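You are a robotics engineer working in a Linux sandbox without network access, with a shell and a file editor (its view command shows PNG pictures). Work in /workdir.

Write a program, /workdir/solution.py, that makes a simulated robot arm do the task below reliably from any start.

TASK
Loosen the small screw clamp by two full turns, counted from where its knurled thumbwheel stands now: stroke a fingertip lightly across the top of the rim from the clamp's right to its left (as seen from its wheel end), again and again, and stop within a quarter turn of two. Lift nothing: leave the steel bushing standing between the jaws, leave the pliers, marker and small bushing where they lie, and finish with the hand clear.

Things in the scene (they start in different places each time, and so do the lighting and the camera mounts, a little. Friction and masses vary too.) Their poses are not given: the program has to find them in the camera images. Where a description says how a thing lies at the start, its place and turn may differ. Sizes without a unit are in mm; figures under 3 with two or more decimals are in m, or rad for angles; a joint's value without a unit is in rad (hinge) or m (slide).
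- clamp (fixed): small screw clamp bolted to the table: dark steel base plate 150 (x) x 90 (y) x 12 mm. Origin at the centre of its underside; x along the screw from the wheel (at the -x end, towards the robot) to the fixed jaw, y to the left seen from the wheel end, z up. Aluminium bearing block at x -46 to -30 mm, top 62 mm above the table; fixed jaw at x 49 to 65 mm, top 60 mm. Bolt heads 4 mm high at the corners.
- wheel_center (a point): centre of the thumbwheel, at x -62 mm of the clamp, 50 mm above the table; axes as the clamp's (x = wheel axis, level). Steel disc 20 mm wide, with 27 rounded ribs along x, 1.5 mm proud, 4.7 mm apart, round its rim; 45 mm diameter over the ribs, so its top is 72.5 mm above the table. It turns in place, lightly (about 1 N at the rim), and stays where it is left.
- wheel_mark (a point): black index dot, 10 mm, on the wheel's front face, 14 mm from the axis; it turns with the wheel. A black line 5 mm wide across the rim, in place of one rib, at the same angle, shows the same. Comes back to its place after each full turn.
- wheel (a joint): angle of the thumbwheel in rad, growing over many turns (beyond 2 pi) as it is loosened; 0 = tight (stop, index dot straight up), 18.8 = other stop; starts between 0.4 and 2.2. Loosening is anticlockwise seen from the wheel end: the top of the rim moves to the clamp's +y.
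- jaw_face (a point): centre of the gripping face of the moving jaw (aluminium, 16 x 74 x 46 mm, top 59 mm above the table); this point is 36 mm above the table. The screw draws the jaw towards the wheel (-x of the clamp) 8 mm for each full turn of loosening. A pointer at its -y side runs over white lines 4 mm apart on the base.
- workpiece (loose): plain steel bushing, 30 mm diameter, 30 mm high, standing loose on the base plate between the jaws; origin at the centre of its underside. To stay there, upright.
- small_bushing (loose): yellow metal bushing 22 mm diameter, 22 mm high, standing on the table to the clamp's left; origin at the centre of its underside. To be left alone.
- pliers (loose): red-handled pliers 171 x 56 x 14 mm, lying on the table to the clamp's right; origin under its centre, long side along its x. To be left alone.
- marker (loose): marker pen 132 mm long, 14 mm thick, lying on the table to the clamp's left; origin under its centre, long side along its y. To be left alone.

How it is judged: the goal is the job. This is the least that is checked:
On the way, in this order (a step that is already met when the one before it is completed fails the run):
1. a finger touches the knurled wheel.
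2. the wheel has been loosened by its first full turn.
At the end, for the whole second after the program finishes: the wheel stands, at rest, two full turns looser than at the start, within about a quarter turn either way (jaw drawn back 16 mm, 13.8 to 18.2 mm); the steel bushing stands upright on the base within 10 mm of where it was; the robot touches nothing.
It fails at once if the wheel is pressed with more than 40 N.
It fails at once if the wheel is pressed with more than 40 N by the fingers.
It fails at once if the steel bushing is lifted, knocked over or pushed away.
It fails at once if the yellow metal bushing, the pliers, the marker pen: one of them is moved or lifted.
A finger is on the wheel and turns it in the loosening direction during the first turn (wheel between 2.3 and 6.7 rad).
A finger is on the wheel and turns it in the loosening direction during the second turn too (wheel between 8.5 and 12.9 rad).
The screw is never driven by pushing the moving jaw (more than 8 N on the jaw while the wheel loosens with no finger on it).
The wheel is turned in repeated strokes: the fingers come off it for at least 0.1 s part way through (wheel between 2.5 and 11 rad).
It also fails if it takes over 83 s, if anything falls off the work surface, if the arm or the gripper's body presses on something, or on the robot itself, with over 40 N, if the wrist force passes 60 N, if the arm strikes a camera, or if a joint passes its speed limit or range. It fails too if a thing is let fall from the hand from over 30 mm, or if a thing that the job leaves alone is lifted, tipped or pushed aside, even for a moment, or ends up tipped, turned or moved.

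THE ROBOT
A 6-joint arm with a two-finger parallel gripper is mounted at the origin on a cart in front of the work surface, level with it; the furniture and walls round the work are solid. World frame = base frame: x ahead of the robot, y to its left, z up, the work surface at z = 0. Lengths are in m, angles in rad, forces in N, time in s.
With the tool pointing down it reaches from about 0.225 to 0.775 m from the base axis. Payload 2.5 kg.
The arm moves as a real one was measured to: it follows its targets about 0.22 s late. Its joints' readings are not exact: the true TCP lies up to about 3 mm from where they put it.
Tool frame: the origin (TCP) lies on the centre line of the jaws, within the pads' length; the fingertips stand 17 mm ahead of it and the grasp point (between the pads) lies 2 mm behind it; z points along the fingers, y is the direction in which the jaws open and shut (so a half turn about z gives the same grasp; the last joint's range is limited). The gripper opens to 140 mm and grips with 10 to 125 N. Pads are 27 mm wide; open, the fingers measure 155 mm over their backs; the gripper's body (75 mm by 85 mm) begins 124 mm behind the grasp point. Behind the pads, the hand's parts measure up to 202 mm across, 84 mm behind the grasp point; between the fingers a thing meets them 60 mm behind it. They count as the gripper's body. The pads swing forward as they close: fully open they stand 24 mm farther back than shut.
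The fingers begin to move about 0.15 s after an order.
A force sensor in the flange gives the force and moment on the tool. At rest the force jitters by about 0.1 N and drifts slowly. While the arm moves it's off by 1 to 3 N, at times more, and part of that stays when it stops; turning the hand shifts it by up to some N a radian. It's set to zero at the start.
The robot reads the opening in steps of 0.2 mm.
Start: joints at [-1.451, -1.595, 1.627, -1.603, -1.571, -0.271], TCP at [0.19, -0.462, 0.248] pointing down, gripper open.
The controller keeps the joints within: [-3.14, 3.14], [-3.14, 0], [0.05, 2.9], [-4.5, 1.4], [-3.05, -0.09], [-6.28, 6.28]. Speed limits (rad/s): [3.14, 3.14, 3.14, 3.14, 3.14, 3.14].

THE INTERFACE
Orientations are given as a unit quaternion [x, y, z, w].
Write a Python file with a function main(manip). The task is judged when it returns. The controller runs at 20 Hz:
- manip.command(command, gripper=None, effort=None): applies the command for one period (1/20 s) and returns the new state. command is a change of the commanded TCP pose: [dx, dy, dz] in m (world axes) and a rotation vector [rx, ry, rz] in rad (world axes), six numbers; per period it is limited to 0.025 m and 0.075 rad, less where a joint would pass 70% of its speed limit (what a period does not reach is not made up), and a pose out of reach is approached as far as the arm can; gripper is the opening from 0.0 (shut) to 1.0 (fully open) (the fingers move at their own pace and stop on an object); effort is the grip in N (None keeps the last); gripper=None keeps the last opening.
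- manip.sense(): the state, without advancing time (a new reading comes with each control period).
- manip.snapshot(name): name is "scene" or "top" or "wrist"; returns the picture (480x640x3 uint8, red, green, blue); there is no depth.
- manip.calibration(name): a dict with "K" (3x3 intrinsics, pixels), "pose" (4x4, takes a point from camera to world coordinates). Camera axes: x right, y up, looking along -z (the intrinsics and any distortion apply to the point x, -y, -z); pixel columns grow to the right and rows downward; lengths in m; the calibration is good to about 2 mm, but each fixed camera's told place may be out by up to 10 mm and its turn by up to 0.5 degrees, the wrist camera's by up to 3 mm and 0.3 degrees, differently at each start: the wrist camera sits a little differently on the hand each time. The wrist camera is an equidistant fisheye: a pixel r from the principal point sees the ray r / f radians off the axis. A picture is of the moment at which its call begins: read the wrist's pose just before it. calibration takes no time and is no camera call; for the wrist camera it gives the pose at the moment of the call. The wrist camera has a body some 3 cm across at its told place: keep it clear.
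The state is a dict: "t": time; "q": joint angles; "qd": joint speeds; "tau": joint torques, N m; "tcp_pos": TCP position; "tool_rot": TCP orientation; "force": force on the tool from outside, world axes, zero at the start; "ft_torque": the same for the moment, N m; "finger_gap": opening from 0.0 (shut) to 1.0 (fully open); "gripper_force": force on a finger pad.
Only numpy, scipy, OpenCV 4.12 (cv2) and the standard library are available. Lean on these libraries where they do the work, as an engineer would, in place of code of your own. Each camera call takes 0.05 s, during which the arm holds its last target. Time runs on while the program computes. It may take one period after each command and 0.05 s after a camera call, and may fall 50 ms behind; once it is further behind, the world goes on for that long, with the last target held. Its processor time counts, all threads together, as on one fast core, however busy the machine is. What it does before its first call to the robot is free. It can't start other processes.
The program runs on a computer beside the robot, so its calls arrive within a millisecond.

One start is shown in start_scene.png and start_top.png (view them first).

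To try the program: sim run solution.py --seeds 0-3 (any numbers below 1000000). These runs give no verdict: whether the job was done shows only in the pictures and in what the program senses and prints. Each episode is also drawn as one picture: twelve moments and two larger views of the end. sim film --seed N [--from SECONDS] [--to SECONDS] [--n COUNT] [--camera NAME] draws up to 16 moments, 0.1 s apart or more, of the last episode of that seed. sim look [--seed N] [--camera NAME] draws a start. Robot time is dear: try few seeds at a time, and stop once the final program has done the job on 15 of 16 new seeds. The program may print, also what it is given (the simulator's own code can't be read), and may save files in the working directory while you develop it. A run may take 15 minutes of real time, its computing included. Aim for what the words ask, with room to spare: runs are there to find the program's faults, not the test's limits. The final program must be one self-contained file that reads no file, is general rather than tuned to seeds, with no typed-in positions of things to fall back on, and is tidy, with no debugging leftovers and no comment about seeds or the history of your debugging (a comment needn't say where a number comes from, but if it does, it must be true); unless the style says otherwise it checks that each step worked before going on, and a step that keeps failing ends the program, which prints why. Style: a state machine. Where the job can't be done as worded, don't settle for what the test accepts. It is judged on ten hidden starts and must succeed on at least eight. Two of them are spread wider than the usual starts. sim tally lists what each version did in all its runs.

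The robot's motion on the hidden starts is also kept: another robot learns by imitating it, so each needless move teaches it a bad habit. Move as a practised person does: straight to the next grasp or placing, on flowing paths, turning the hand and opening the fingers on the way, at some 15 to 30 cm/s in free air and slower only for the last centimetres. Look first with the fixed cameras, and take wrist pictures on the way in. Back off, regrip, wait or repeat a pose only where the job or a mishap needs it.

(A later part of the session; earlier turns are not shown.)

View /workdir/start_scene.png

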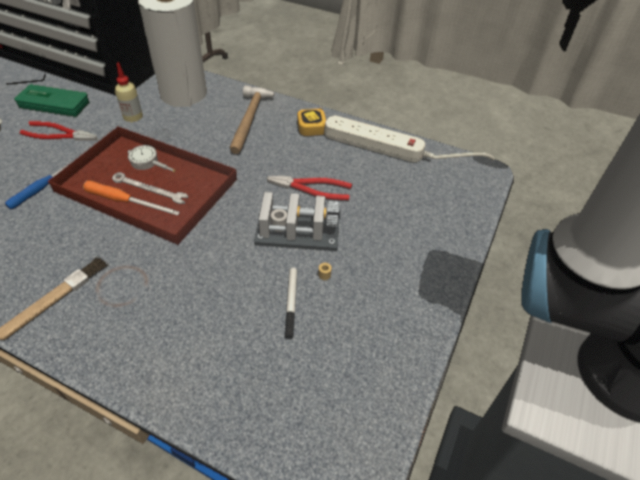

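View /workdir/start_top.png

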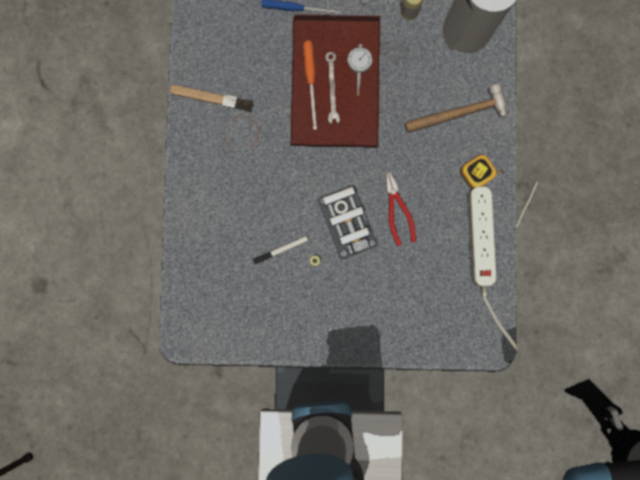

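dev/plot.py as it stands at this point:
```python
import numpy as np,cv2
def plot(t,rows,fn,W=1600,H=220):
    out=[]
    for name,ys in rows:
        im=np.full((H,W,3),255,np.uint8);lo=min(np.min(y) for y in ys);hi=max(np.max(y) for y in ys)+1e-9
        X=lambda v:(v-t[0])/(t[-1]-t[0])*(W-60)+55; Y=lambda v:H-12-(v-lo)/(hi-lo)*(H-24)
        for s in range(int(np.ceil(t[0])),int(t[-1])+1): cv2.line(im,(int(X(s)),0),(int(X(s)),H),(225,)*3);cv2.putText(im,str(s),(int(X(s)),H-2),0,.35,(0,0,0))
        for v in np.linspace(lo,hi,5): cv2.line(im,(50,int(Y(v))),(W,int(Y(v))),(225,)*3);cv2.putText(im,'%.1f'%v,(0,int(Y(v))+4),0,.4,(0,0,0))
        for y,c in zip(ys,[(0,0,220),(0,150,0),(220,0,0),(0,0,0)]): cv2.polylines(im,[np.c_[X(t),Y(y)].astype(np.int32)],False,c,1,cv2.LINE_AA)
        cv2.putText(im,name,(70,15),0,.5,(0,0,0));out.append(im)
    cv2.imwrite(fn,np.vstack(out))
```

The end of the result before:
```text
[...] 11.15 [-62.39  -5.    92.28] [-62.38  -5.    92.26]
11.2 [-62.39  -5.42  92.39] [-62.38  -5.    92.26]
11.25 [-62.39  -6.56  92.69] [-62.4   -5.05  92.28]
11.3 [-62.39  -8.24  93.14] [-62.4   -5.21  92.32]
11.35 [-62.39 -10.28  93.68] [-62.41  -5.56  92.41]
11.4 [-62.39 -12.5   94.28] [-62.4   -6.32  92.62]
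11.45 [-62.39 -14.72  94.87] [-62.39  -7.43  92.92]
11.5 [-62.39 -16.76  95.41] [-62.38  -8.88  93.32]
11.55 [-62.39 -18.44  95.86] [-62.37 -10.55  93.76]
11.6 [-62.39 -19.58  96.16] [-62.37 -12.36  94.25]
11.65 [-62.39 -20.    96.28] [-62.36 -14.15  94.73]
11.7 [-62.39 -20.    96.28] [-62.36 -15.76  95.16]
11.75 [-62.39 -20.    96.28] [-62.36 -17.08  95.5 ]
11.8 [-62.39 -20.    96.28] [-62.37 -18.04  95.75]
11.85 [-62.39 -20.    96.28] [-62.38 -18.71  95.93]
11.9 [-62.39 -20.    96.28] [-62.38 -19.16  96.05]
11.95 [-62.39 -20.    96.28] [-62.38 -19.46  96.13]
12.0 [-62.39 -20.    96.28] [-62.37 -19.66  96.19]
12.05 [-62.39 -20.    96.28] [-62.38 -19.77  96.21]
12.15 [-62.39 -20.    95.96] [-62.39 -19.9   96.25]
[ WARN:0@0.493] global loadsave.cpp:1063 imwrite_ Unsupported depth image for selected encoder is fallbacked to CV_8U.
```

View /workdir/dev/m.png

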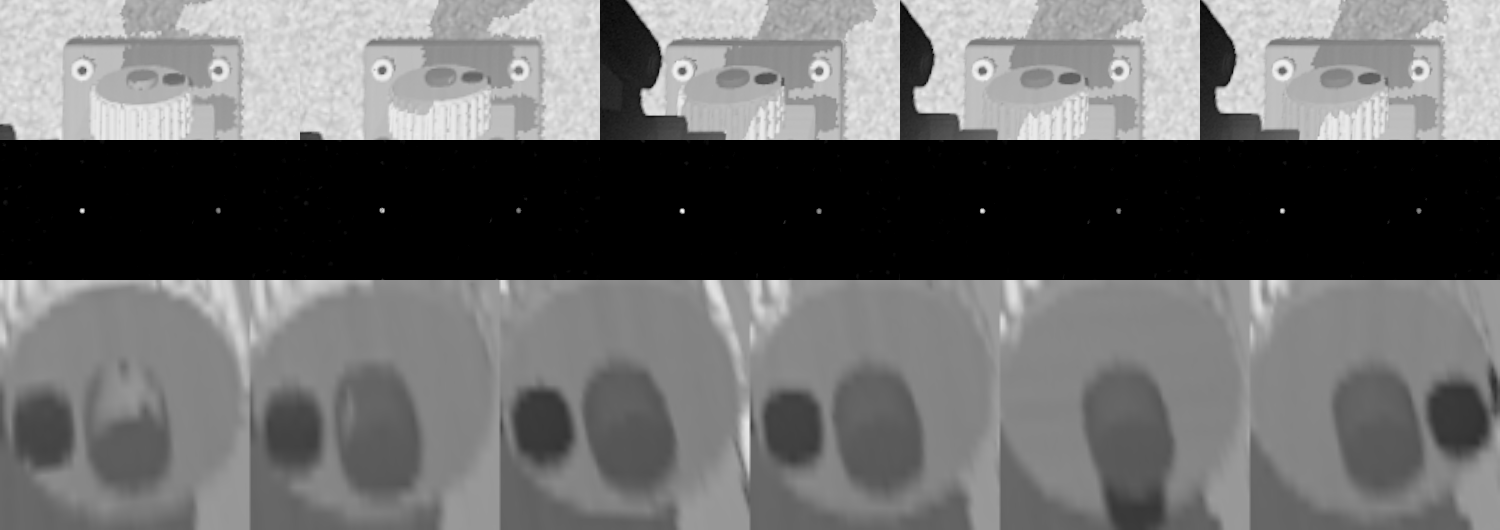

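```bash
cd /workdir; cat > solution.py <<'E'
"""Loosen the screw clamp by two turns, stroking its thumbwheel with a fingertip.

The fingers are shut and the hand leans towards the robot, so that the edge of one
fingertip lies along the stroke and the wrist camera, on the clamp's left, sees the
wheel's front face. The wheel's top is found by touch; the turns are counted by
reading the index dot after every stroke.

LOCATE -> APPROACH -> SIGHT -> DESCEND -> TOUCH -> STROKE <-> SWING_BACK
                                                   STROKE -> WITHDRAW -> VERIFY -> DONE
A mishap leads to BACK_OFF and a new SIGHT; one that keeps recurring leads to FAILED.
Lengths are in m, angles in rad, forces in N, times in s.
"""
from collections import Counter
from enum import Enum, auto

import cv2
import numpy as np
from scipy import ndimage
from scipy.interpolate import CubicHermiteSpline, PchipInterpolator
from scipy.spatial.transform import Rotation

cv2.setNumThreads(1)

DT = 0.05
TURN = 2 * np.pi
UP = np.array([0.0, 0.0, 1.0])

# The clamp, in its own frame.
WHEEL_X, WHEEL_Z, WHEEL_RADIUS = -0.062, 0.050, 0.0225
WHEEL_TOP = WHEEL_Z + WHEEL_RADIUS
FACE_X = -0.072
JAW_TOP = 0.060
SOCKET_MID = np.array([-0.064, 0.0, 0.016])  # between the two bolt sockets by the wheel
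SOCKET_SPAN = 0.068

# The hand.
TIP = np.array([0.0, -0.0075, 0.017])  # middle of the stroking edge, tool frame
LEAN = np.radians(25)
GRIP = 60.0
TRAVEL_SPEED, SIGHT_SPEED, TOUCH_SPEED = 0.21, 0.12, 0.008  # mean; passing; feeling
TURN_SPEED = 1.4

# Fingertip stations, clamp frame.
HOVER = np.array([WHEEL_X, -0.007, WHEEL_TOP + 0.007])
VIEW = np.array([WHEEL_X - 0.015, -0.025, WHEEL_TOP + 0.045])
CLEAR = np.array([WHEEL_X - 0.020, -0.010, WHEEL_TOP + 0.080])

# The stroke.
STROKE_END = 0.022  # the fingertip travels from -STROKE_END to +STROKE_END
STROKE_GRAB = -0.013  # about where it begins to drive the rim
STROKE_SPEED = 0.052
SWING_TIME = 0.55
SKIM, LIFT = 0.002, 0.006  # height over the rim at the ends and the middle of the swing
STIFFNESS = 5000.0  # N/m, of hand and wheel together
TOUCH_FORCE, LIGHT_FORCE, FIRM_FORCE, OVERLOAD_FORCE = 2.5, 5.0, 12.0, 22.0
USUAL_GAIN, MAX_GAIN = np.radians(75), np.radians(110)  # wheel angle per stroke

# The job.
GOAL = 2 * TURN
CLOSE_ENOUGH = np.radians(15)  # no stroke is begun for less than this
TOLERANCE = np.radians(40)
MAX_TRIES = 3
TIME_LIMIT = 76.0


# ---------------------------------------------------------------- seeing

class Frame:
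    """Pose of the clamp on the table."""

    def __init__(self, origin, yaw):
        self.origin = np.array([origin[0], origin[1], 0.0])
        self.yaw = yaw
        self.axes = Rotation.from_euler("z", yaw).as_matrix()

    def to_world(self, points):
        return self.origin + np.asarray(points) @ self.axes.T

    def to_local(self, points):
        return (np.asarray(points) - self.origin) @ self.axes


class Picture:
    """A camera picture that can be read at world points."""

    def __init__(self, manip, name):
        calibration = manip.calibration(name)
        self.grey = cv2.cvtColor(manip.snapshot(name), cv2.COLOR_RGB2GRAY).astype(np.float32)
        self.k, self.pose = np.asarray(calibration["K"]), np.asarray(calibration["pose"])
        self.fisheye = name == "wrist"

    def sample(self, points):
        """Brightness at a 2-D array of world points."""
        ray = (points - self.pose[:3, 3]) @ self.pose[:3, :3] * [1, -1, -1]
        if self.fisheye:
            off_axis = np.maximum(np.hypot(ray[..., 0], ray[..., 1]), 1e-9)
            scale = np.arctan2(off_axis, ray[..., 2]) / off_axis
        else:
            scale = 1 / ray[..., 2]
        pixels = ray[..., :2] * scale[..., None] * self.k.diagonal()[:2] + self.k[:2, 2]
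        return cv2.remap(self.grey, pixels.astype(np.float32), None, cv2.INTER_LINEAR,
                         borderMode=cv2.BORDER_REPLICATE)


def level_grid(xs, ys, z):
    return np.stack(np.broadcast_arrays(xs[:, None], ys[None, :], z), axis=-1)


PLAN_STEP, PLAN_HALF = 0.002, 45  # plan view: cell size, and a template's half width in cells


def plan_template(yaw):
    """The clamp from above: three bright bars, wheel and bushing on a dark plate."""
    fine = np.arange(-2 * PLAN_HALF, 2 * PLAN_HALF + 1) * PLAN_STEP / 2
    x, y, _ = np.moveaxis(Frame((0, 0), yaw).to_local(level_grid(fine, fine, 0.0)), -1, 0)
    image = np.full(x.shape, 0.45, np.float32)
    for x_from, x_to, half_width, shade in (
            (-0.073, 0.073, 0.043, 0.22),  # base plate
            (-0.072, -0.052, 0.022, 0.55),  # wheel
            (-0.046, -0.030, 0.032, 0.85),  # bearing block
            (0.000, 0.016, 0.037, 0.85),  # moving jaw
            (0.049, 0.065, 0.035, 0.85)):  # fixed jaw
        image[(x > x_from) & (x < x_to) & (abs(y) < half_width)] = shade
    from_bushing = np.hypot(x - 0.033, y)
    image[(from_bushing > 0.008) & (from_bushing < 0.015)] = 0.65
    return cv2.GaussianBlur(image, (0, 0), 2.5)[::2, ::2].copy()


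TEMPLATES = [(yaw, plan_template(yaw)) for yaw in np.radians(np.arange(-80, 81, 5))]


def find_clamp(picture):
    """Rough pose of the clamp from the top camera, or None."""
    xs, ys = np.arange(0.15, 0.92, PLAN_STEP), np.arange(-0.45, 0.48, PLAN_STEP)
    plan = picture.sample(level_grid(xs, ys, JAW_TOP))
    best_score, best = 0.5, None
    for yaw, template in TEMPLATES:
        match = cv2.matchTemplate(plan, template, cv2.TM_CCOEFF_NORMED)
        _, score, _, (column, row) = cv2.minMaxLoc(match)
        if score > best_score:
            best_score, best = score, Frame((xs[row + PLAN_HALF], ys[column + PLAN_HALF]), yaw)
    return best


def refine_clamp(picture, guess, reach):
    """Pose of the clamp from the two bolt sockets within reach of the guess, or None."""
    step, floor = 0.0005, 0.15
    xs = np.arange(-reach, reach, step) + SOCKET_MID[0]
    ys = np.arange(-SOCKET_SPAN / 2 - reach, SOCKET_SPAN / 2 + reach, step)
    shade = np.log(picture.sample(guess.to_world(level_grid(xs, ys, SOCKET_MID[2]))) + 10)

    # A socket is darker than every point of the bolt head round it.
    bolt_head = cv2.circle(np.zeros((17, 17), np.uint8), (8, 8), 8, 1)
    darkness = cv2.erode(shade, bolt_head) - cv2.GaussianBlur(shade, (0, 0), 1.5) - floor
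    labels, count = ndimage.label(darkness > 0)
    if count < 2:
        return None
    ids = np.arange(1, count + 1)
    weights = ndimage.sum_labels(darkness, labels, ids)
    spots = np.array(ndimage.center_of_mass(darkness, labels, ids)) * step + [xs[0], ys[0]]

    spans = spots[None, :] - spots[:, None]
    fits = (abs(spans[..., 1] - SOCKET_SPAN) < 0.003) & (abs(spans[..., 0]) < 0.010)
    if not fits.any():
        return None
    right, left = np.unravel_index(np.argmax(fits * np.outer(weights, weights)), fits.shape)
    yaw = guess.yaw + np.arctan2(-spans[right, left, 0], spans[right, left, 1])
    middle = guess.to_world([*(spots[right] + spots[left]) / 2, 0.0])
    return Frame(middle - Frame((0, 0), yaw).to_world(SOCKET_MID), yaw)


def read_dot(picture, clamp):
    """Angle of the index dot from straight up, in the loosening direction, or None."""
    clamp = refine_clamp(picture, clamp, 0.012) or clamp
    angles = np.radians(np.arange(360))
    radii = np.linspace(0.013, 0.0175, 10)[:, None]  # outside the hub, inside the rim
    band = np.stack(np.broadcast_arrays(
        FACE_X, radii * np.sin(angles), WHEEL_Z + radii * np.cos(angles)), axis=-1)
    profile = picture.sample(clamp.to_world(band)).mean(axis=0)
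    profile = ndimage.gaussian_filter1d(profile, 7, mode="wrap")
    darkest = np.argmin(profile)
    elsewhere = np.roll(profile, -darkest)[40:-40]
    return angles[darkest] if profile[darkest] < 0.85 * elsewhere.min() else None


class TurnCounter:
    """Adds up the wheel's rotation from readings of the index dot."""

    PLAY = np.radians(25)  # by how much a reading may seem to have gone backwards

    def __init__(self, first_reading):
        self.reading = first_reading
        self.seen = 0.0  # rotation up to the last good reading
        self.unseen = []  # rotation expected of each stroke since then

    @property
    def remaining(self):
        return GOAL - self.seen - sum(self.unseen)

    def update(self, reading):
        """Take in a reading; return the rotation since the last one, or None if unusable."""
        if reading is None:
            return None
        gain = (reading - self.reading + self.PLAY) % TURN - self.PLAY
        if gain > max(MAX_GAIN * len(self.unseen), self.PLAY):
            return None
        self.reading, self.seen, self.unseen = reading, self.seen + gain, []
        return gain


# ---------------------------------------------------------------- moving

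class Mishap(Exception):
    """A step did not work."""


def ease(u):
    return u * u * (3 - 2 * u)


def ticks(duration):
    """Fractions of a move's duration at which commands are given."""
    count = max(2, int(np.ceil(duration / DT)))
    return np.arange(1, count + 1) / count


def attitude(yaw, lean, heading):
    """Hand pointing down with its x axis along heading, then leaned back from the clamp."""
    lean_axis = np.array([np.sin(yaw), -np.cos(yaw), 0.0])
    return Rotation.from_rotvec(lean * lean_axis) * Rotation.from_euler("xz", [np.pi, heading])


def stroking_attitude(clamp):
    return attitude(clamp.yaw, LEAN, clamp.yaw + np.pi / 2)


class Hand:
    """Moves the fingertip, keeping track of the commanded pose."""

    def __init__(self, manip):
        self.manip = manip
        self.state = manip.sense()
        self.forces = []  # upward force at each command
        self.force_limit = np.inf
        self.take_sensed_pose()

    def take_sensed_pose(self):
        self.rotation = Rotation.from_quat(self.state["tool_rot"])
        self.tip = self.sensed_tip
        self.velocity = np.zeros(3)

    @property
    def sensed_tip(self):
        return self.state["tcp_pos"] + Rotation.from_quat(self.state["tool_rot"]).apply(TIP)

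    def step(self, tip, rotation=None):
        rotation = self.rotation if rotation is None else rotation
        shift = tip - rotation.apply(TIP) - (self.tip - self.rotation.apply(TIP))
        twist = (rotation * self.rotation.inv()).as_rotvec()
        self.state = self.manip.command(np.r_[shift, twist], gripper=0.0, effort=GRIP)
        self.velocity = (tip - self.tip) / DT
        self.tip, self.rotation = tip, rotation
        self.forces.append(self.state["force"][2])
        if self.forces[-1] > self.force_limit:
            raise Mishap("the fingertip pressed too hard")

    def glide(self, tip, duration, end_velocity=(0, 0, 0), rotation=None, turning=None):
        """Flow from the present motion to tip, ending at rotation or following turning(0..1)."""
        steps = ticks(duration)
        path = CubicHermiteSpline([0, 1], [self.tip, tip],
                                  np.array([self.velocity, end_velocity]) * len(steps) * DT)
        start = self.rotation
        twist = np.zeros(3) if rotation is None else (rotation * start.inv()).as_rotvec()
        for u in steps:
            self.step(path(u), turning(ease(u)) if turning
                      else Rotation.from_rotvec(ease(u) * twist) * start)

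    def hold(self, duration):
        for _ in ticks(duration):
            self.step(self.tip)


# ---------------------------------------------------------------- the job

class State(Enum):
    LOCATE = auto()
    APPROACH = auto()
    SIGHT = auto()
    DESCEND = auto()
    TOUCH = auto()
    STROKE = auto()
    SWING_BACK = auto()
    WITHDRAW = auto()
    VERIFY = auto()
    BACK_OFF = auto()
    DONE = auto()
    FAILED = auto()


class Job:
    """The state machine: each state is the method of its name and returns the next state."""

    def __init__(self, manip):
        self.manip = manip
        self.hand = Hand(manip)
        self.clamp = None
        self.counter = None
        self.rim = None  # commanded fingertip height at which it meets the wheel's top
        self.press = LIGHT_FORCE
        self.full_gain = USUAL_GAIN
        self.stroke_began = 0  # index into hand.forces
        self.stroke_was_full = False
        self.slips = 0
        self.mishaps = Counter()
        self.failure = None

    def run(self):
        state = State.LOCATE
        while state not in (State.DONE, State.FAILED):
            try:
                state = getattr(self, state.name.lower())()
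            except Mishap as mishap:
                state = self.recover(state, mishap)
        if state is State.FAILED:
            print(f"FAILED: {self.failure}")
        else:
            print(f"Done: wheel loosened by {self.counter.seen / TURN:.2f} turns.")

    def recover(self, state, mishap):
        print(f"{state.name}: {mishap}")
        self.hand.force_limit = np.inf
        self.mishaps[state] += 1
        if self.mishaps[state] >= MAX_TRIES:
            return self.give_up(f"{mishap} ({MAX_TRIES} times)")
        return State.LOCATE if state is State.LOCATE else State.BACK_OFF

    def give_up(self, reason):
        self.failure = reason
        self.hand.force_limit = np.inf
        if self.clamp is not None:
            self.rise_to(CLEAR)
        return State.FAILED

    def rise_to(self, station):
        """Leave the wheel upwards, curving over to a station."""
        self.hand.velocity = 0.05 * UP
        self.hand.glide(self.clamp.to_world(station), 0.8)

    def read_wheel(self):
        return read_dot(Picture(self.manip, "wrist"), self.clamp)

    def locate(self):
        self.clamp = find_clamp(Picture(self.manip, "top"))
        if self.clamp is None:
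            raise Mishap("the top camera does not show the clamp")
        return State.APPROACH

    def approach(self):
        """Swing over to the wheel, shutting the fingers and turning the hand on the way."""
        hand, clamp = self.hand, self.clamp
        hover = clamp.to_world(HOVER)
        inward = (hover - hand.tip) * [1, 1, 0]
        inward /= np.linalg.norm(inward)
        via = hover - 0.05 * inward + 0.045 * UP
        onward = inward - 0.5 * UP

        hand_x = hand.rotation.apply([1, 0, 0])
        heading = np.arctan2(hand_x[1], hand_x[0])
        sweep = (clamp.yaw + np.pi / 2 - heading) % TURN  # the same way round as the base
        duration = max(np.linalg.norm(via - hand.tip) / TRAVEL_SPEED,
                       1.5 * np.hypot(sweep, LEAN) / TURN_SPEED)
        hand.glide(via, duration, SIGHT_SPEED * onward / np.linalg.norm(onward),
                   turning=lambda u: attitude(clamp.yaw, u * LEAN, heading + u * sweep))
        return State.SIGHT

    def sight(self):
        """Fix the clamp's pose with the wrist camera."""
        picture = Picture(self.manip, "wrist")
        clamp = refine_clamp(picture, self.clamp, 0.035)
        if clamp is None or read_dot(picture, clamp) is None:
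            raise Mishap("the wrist camera does not show the bolts and the wheel")
        if self.hand.state["finger_gap"] > 0.03:
            raise Mishap("the fingers have not shut")
        self.clamp = clamp
        return State.DESCEND

    def descend(self):
        """Come down to just over the wheel and note where it stands."""
        self.hand.glide(self.clamp.to_world(HOVER), 0.8, -TOUCH_SPEED * UP,
                        rotation=stroking_attitude(self.clamp))
        reading = self.read_wheel()
        if self.counter is None and reading is not None:
            self.counter = TurnCounter(reading)
        elif self.counter is None or self.counter.update(reading) is None:
            raise Mishap("the index dot cannot be read")
        return State.TOUCH if self.counter.remaining > CLOSE_ENOUGH else State.WITHDRAW

    def touch(self):
        """Feel for the top of the rim."""
        hand = self.hand
        hand.force_limit = np.median(hand.forces[-8:]) + OVERLOAD_FORCE
        while True:
            hand.step(hand.tip - TOUCH_SPEED * DT * UP)
            force = hand.forces[-1] - np.median(hand.forces[-9:-3])
            x, y, z = self.clamp.to_local(hand.sensed_tip)
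            if force > TOUCH_FORCE and z < HOVER[2]:
                break
            if hand.tip[2] < WHEEL_TOP - 0.008:
                raise Mishap("the fingertip did not meet the wheel")
        if np.hypot(x - HOVER[0], y - HOVER[1]) > 0.004:
            raise Mishap("the fingertip came down off its mark")
        self.rim = z + 0.5 * force / STIFFNESS  # the joints' own give is already in z
        return State.STROKE

    def stroke(self):
        """Draw the fingertip across the rim, cutting the last stroke short."""
        if self.hand.state["t"] > TIME_LIMIT:
            return self.give_up("out of time")
        _, start, height = self.clamp.to_local(self.hand.tip)
        landed = height < self.rim
        wanted = self.counter.remaining
        missed = max(start - STROKE_GRAB, 0.0) / WHEEL_RADIUS
        possible = self.full_gain - missed
        shortfall = max(possible - wanted, 0.0) * WHEEL_RADIUS
        end = max(STROKE_END - shortfall, start + 0.008)

        level = self.rim - self.press / STIFFNESS
        duration = max((end - start) / STROKE_SPEED, 0.6)
        ramp = 0.15 / duration
        heights = PchipInterpolator([0, ramp, 1 - ramp, 1],
                                    [level if landed else height, level, level, self.rim + SKIM])
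        self.counter.unseen.append(min(wanted, possible))
        self.stroke_began = len(self.hand.forces)
        self.stroke_was_full = not landed and shortfall == 0
        self.sweep(start, end, heights, duration)
        return State.SWING_BACK if self.counter.remaining > CLOSE_ENOUGH else State.WITHDRAW

    def swing_back(self):
        """Return over the wheel, and check what the stroke did."""
        start = self.clamp.to_local(self.hand.tip)[1]
        heights = PchipInterpolator([0, 0.3, 0.6, 1], self.rim + np.array([SKIM, LIFT, LIFT, SKIM]))
        self.sweep(start, -STROKE_END, heights, SWING_TIME)

        expected, strokes = sum(self.counter.unseen), len(self.counter.unseen)
        gain = self.counter.update(self.read_wheel())
        if gain is None and strokes > 1:
            raise Mishap("the index dot cannot be read")
        self.adjust_pressure(slipped=gain is not None and gain < 0.5 * expected)
        if self.slips == 0 and gain is not None and strokes == 1 and self.stroke_was_full:
            self.full_gain = (self.full_gain + gain) / 2
        return State.STROKE if self.counter.remaining > CLOSE_ENOUGH else State.WITHDRAW

    def sweep(self, start, end, heights, duration):
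        for u in ticks(duration):
            self.hand.step(self.clamp.to_world([WHEEL_X, start + ease(u) * (end - start), heights(u)]))

    def adjust_pressure(self, slipped):
        """Correct the rim's height by the force felt, and press harder after a slip."""
        free, pressing = np.percentile(self.hand.forces[self.stroke_began:], [25, 88])
        excess = pressing - free - self.press
        if self.stroke_was_full or slipped:
            self.rim += np.clip(0.6 * excess / STIFFNESS, -0.0008, 0.0008)
        self.slips = self.slips + 1 if slipped else 0
        if slipped:
            self.press = min(self.press + 2.0, FIRM_FORCE)
        if self.slips >= MAX_TRIES:
            self.slips = 0
            raise Mishap("the strokes do not turn the wheel")

    def withdraw(self):
        self.hand.force_limit = np.inf
        self.rise_to(CLEAR)
        return State.VERIFY

    def verify(self):
        """Read the wheel once more, with the hand clear."""
        if self.counter.update(self.read_wheel()) is None:
            raise Mishap("the index dot cannot be read")
        if self.counter.remaining > TOLERANCE:
            return State.DESCEND
        if self.counter.remaining < -TOLERANCE:
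            self.failure = f"the wheel went too far: {self.counter.seen / TURN:.2f} turns"
            return State.FAILED
        return State.DONE

    def back_off(self):
        """Come to rest where the wrist camera has the whole wheel end in view."""
        self.rise_to(VIEW)
        self.hand.hold(0.5)
        self.hand.take_sensed_pose()
        return State.SIGHT


def main(manip):
    Job(manip).run()
E
cat > dev/wrap.py <<'E'

# ---- development recorder
import pickle, os, time
_main=main
class _Rec:
    def __init__(s,m): s.m=m; s.log=[]; s.shots=[]; s.ev=[]
    def sense(s): return s.m.sense()
    def calibration(s,n): s.c=s.m.calibration(n); return s.c
    def snapshot(s,n):
        st=s.m.sense(); im=s.m.snapshot(n); s.shots.append((n,st,s.c,im)); return im
    def command(s,c,**k):
        st=s.m.command(c,**k); s.log.append(dict(st,c=np.array(c))); return st
def main(manip):
    r=_Rec(manip); j=Job(r)
    for st in State:
        n=st.name.lower()
        if hasattr(j,n):
            def f(g=getattr(j,n),n=n):
                o=g(); r.ev.append((n,j.hand.state['t'],j.rim,j.press,j.counter and j.counter.seen,(*j.clamp.origin[:2],j.clamp.yaw))); return o
            setattr(j,n,f)
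    j.run()
    k=len([f for f in os.listdir('dev') if f.startswith('r_')])
    pickle.dump(dict(log=r.log,shots=r.shots,ev=r.ev),open('dev/r_%d.pkl'%k,'wb')); print('saved',k)
E
cat > dev/ana.py <<'E'
import sys;sys.path[:0]=['dev','.']
import pickle,numpy as np,cv2,solution as S
from scipy.spatial.transform import Rotation as Rot
from plot import plot
class Fake:
    def __init__(s,sh): s.sh=sh
    def calibration(s,n): return s.sh[2]
    def snapshot(s,n): return s.sh[3]
def pic(sh): return S.Picture(Fake(sh),sh[0])
def jaw(p,F):
    xs=np.arange(-.04,.075,.0002);g=p.sample(F.to_world(S.level_grid(xs,np.arange(-.005,.028,.001),.0595)))
    dg=np.median(np.gradient(cv2.GaussianBlur(g,(1,9),0),axis=0),axis=1)
    m=(xs>-.008)&(xs<.021); sc=-dg+np.roll(dg,80); return xs[m][sc[m].argmax()]*1000
def margin(p,F):
    F=S.refine_clamp(p,F,.012) or F
    a=np.radians(np.arange(360));r=np.linspace(.013,.0175,10)[:,None]
    b=np.stack(np.broadcast_arrays(S.FACE_X,r*np.sin(a),.05+r*np.cos(a)),-1)
    pr=S.ndimage.gaussian_filter1d(p.sample(F.to_world(b)).mean(0),7,mode='wrap');i=pr.argmin();return i,pr[i]/np.roll(pr,-i)[40:-40].min()
def ana(k,draw=False):
    d=pickle.load(open(f'dev/r_{k}.pkl','rb'));x,y,yaw=d['ev'][-1][5];F=S.Frame((x,y),yaw);c=d['ev'][0][5]
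    W=[s for s in d['shots'] if s[0]=='wrist'];P=[pic(s) for s in W];Fs=[S.refine_clamp(p,F,.012) for p in P]
    print(f'--- {k} clamp {x:.3f} {y:.3f} {np.degrees(yaw):.1f} coarse err',np.round([(c[0]-x)*1e3,(c[1]-y)*1e3,np.degrees(c[2]-yaw)],1),'refit',[None if f is None else tuple((F.to_local(f.to_world(S.SOCKET_MID))-S.SOCKET_MID)[:2].__mul__(1e3).round(1).tolist()) for f in Fs[1:4]+Fs[-1:]],'nofit',sum(f is None for f in Fs))
    M=[margin(p,F) for p in P];print(' dot',[int(m[0]) for m in M],'worst ratio %.2f'%max(m[1] for m in M))
    sw=[e for e in d['ev'] if e[0] in('touch','swing_back','verify')]
    print(' gains',np.diff(np.degrees([e[4] for e in sw])).round().astype(int).tolist(),'rim',[round(float(e[2])*1e3,1) for e in sw],'press',sw[-1][3])
    print(' jaw travel %.1f'%(jaw(P[0],Fs[0] or F)-jaw(P[-1],Fs[-1] or F)),'times',[(e[0],round(e[1],2)) for e in d['ev'] if e[0] not in('stroke','swing_back')])
    if draw:
        L=d['log'];t=np.array([l['t'] for l in L]);p=np.array([l['tcp_pos']+Rot.from_quat(l['tool_rot']).apply(S.TIP) for l in L]);q=F.to_local(p)*1e3
        f=np.array([l['force'] for l in L])@F.axes;v=np.linalg.norm(np.gradient(p,t,axis=0),axis=1)*100
        plot(t,[('speed cm/s',[v]),('y',[q[:,1].clip(-40,40)]),('z',[q[:,2].clip(0,85)]),('fz',[f[:,2]]),('qd',np.array([l['qd'] for l in L])[:,[0,3,4,5]].T)],'dev/p.png')
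        z=[cv2.resize(s[3][120:300,240:450,::-1],None,fx=1.8,fy=1.8,interpolation=cv2.INTER_CUBIC) for s in W];z+=[z[0]*0]*(-len(z)%4)
        cv2.imwrite('dev/m.png',np.vstack([np.hstack(z[i:i+4]) for i in range(0,len(z),4)]))
if __name__=='__main__':
    for k in sys.argv[1:]: ana(int(k),k==sys.argv[-1])
E
cat solution.py dev/wrap.py > dev/rec.py; sim run dev/rec.py --seeds 2; python3 dev/ana.py 0
```

```text
seed 2: ran (21.15 s, 0.05 s of it while the program computed)
  peaks (forces smoothed over 0.04 s; joint_speed as a share of its limit): {'wrist_N': 8.89, 'joint_speed': 0.29}
  printed:
    Done: wheel loosened by 1.99 turns.
    saved 0
seed 2 drawn, picture: /workdir/pics/film_4_2.png
1 run
--- 0 clamp 0.593 -0.056 -20.7 coarse err [7.3 4.  0.7] refit [(0.4, -0.3), (0.5, -0.8), (0.5, -0.8), (0.5, -0.5)] nofit 0
 dot [74, 69, 130, 196, 249, 330, 56, 133, 201, 257, 339, 63, 65] worst ratio 0.59
 gains [61, 66, 53, 81, 86, 77, 68, 56, 82, 84, 2] rim [73.1, 73.1, 73.0, 73.1, 73.1, 73.0, 73.0, 73.0, 73.0, 73.1, 73.0, 73.0] press 5.0
 jaw travel 15.6 times [('locate', 0.0), ('approach', 2.75), ('sight', 2.75), ('descend', 3.6), ('touch', 4.75), ('withdraw', 19.8), ('verify', 19.8)]
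```

View /workdir/dev/p.png

View /workdir/dev/m.png

View /workdir/pics/film_4_2.png

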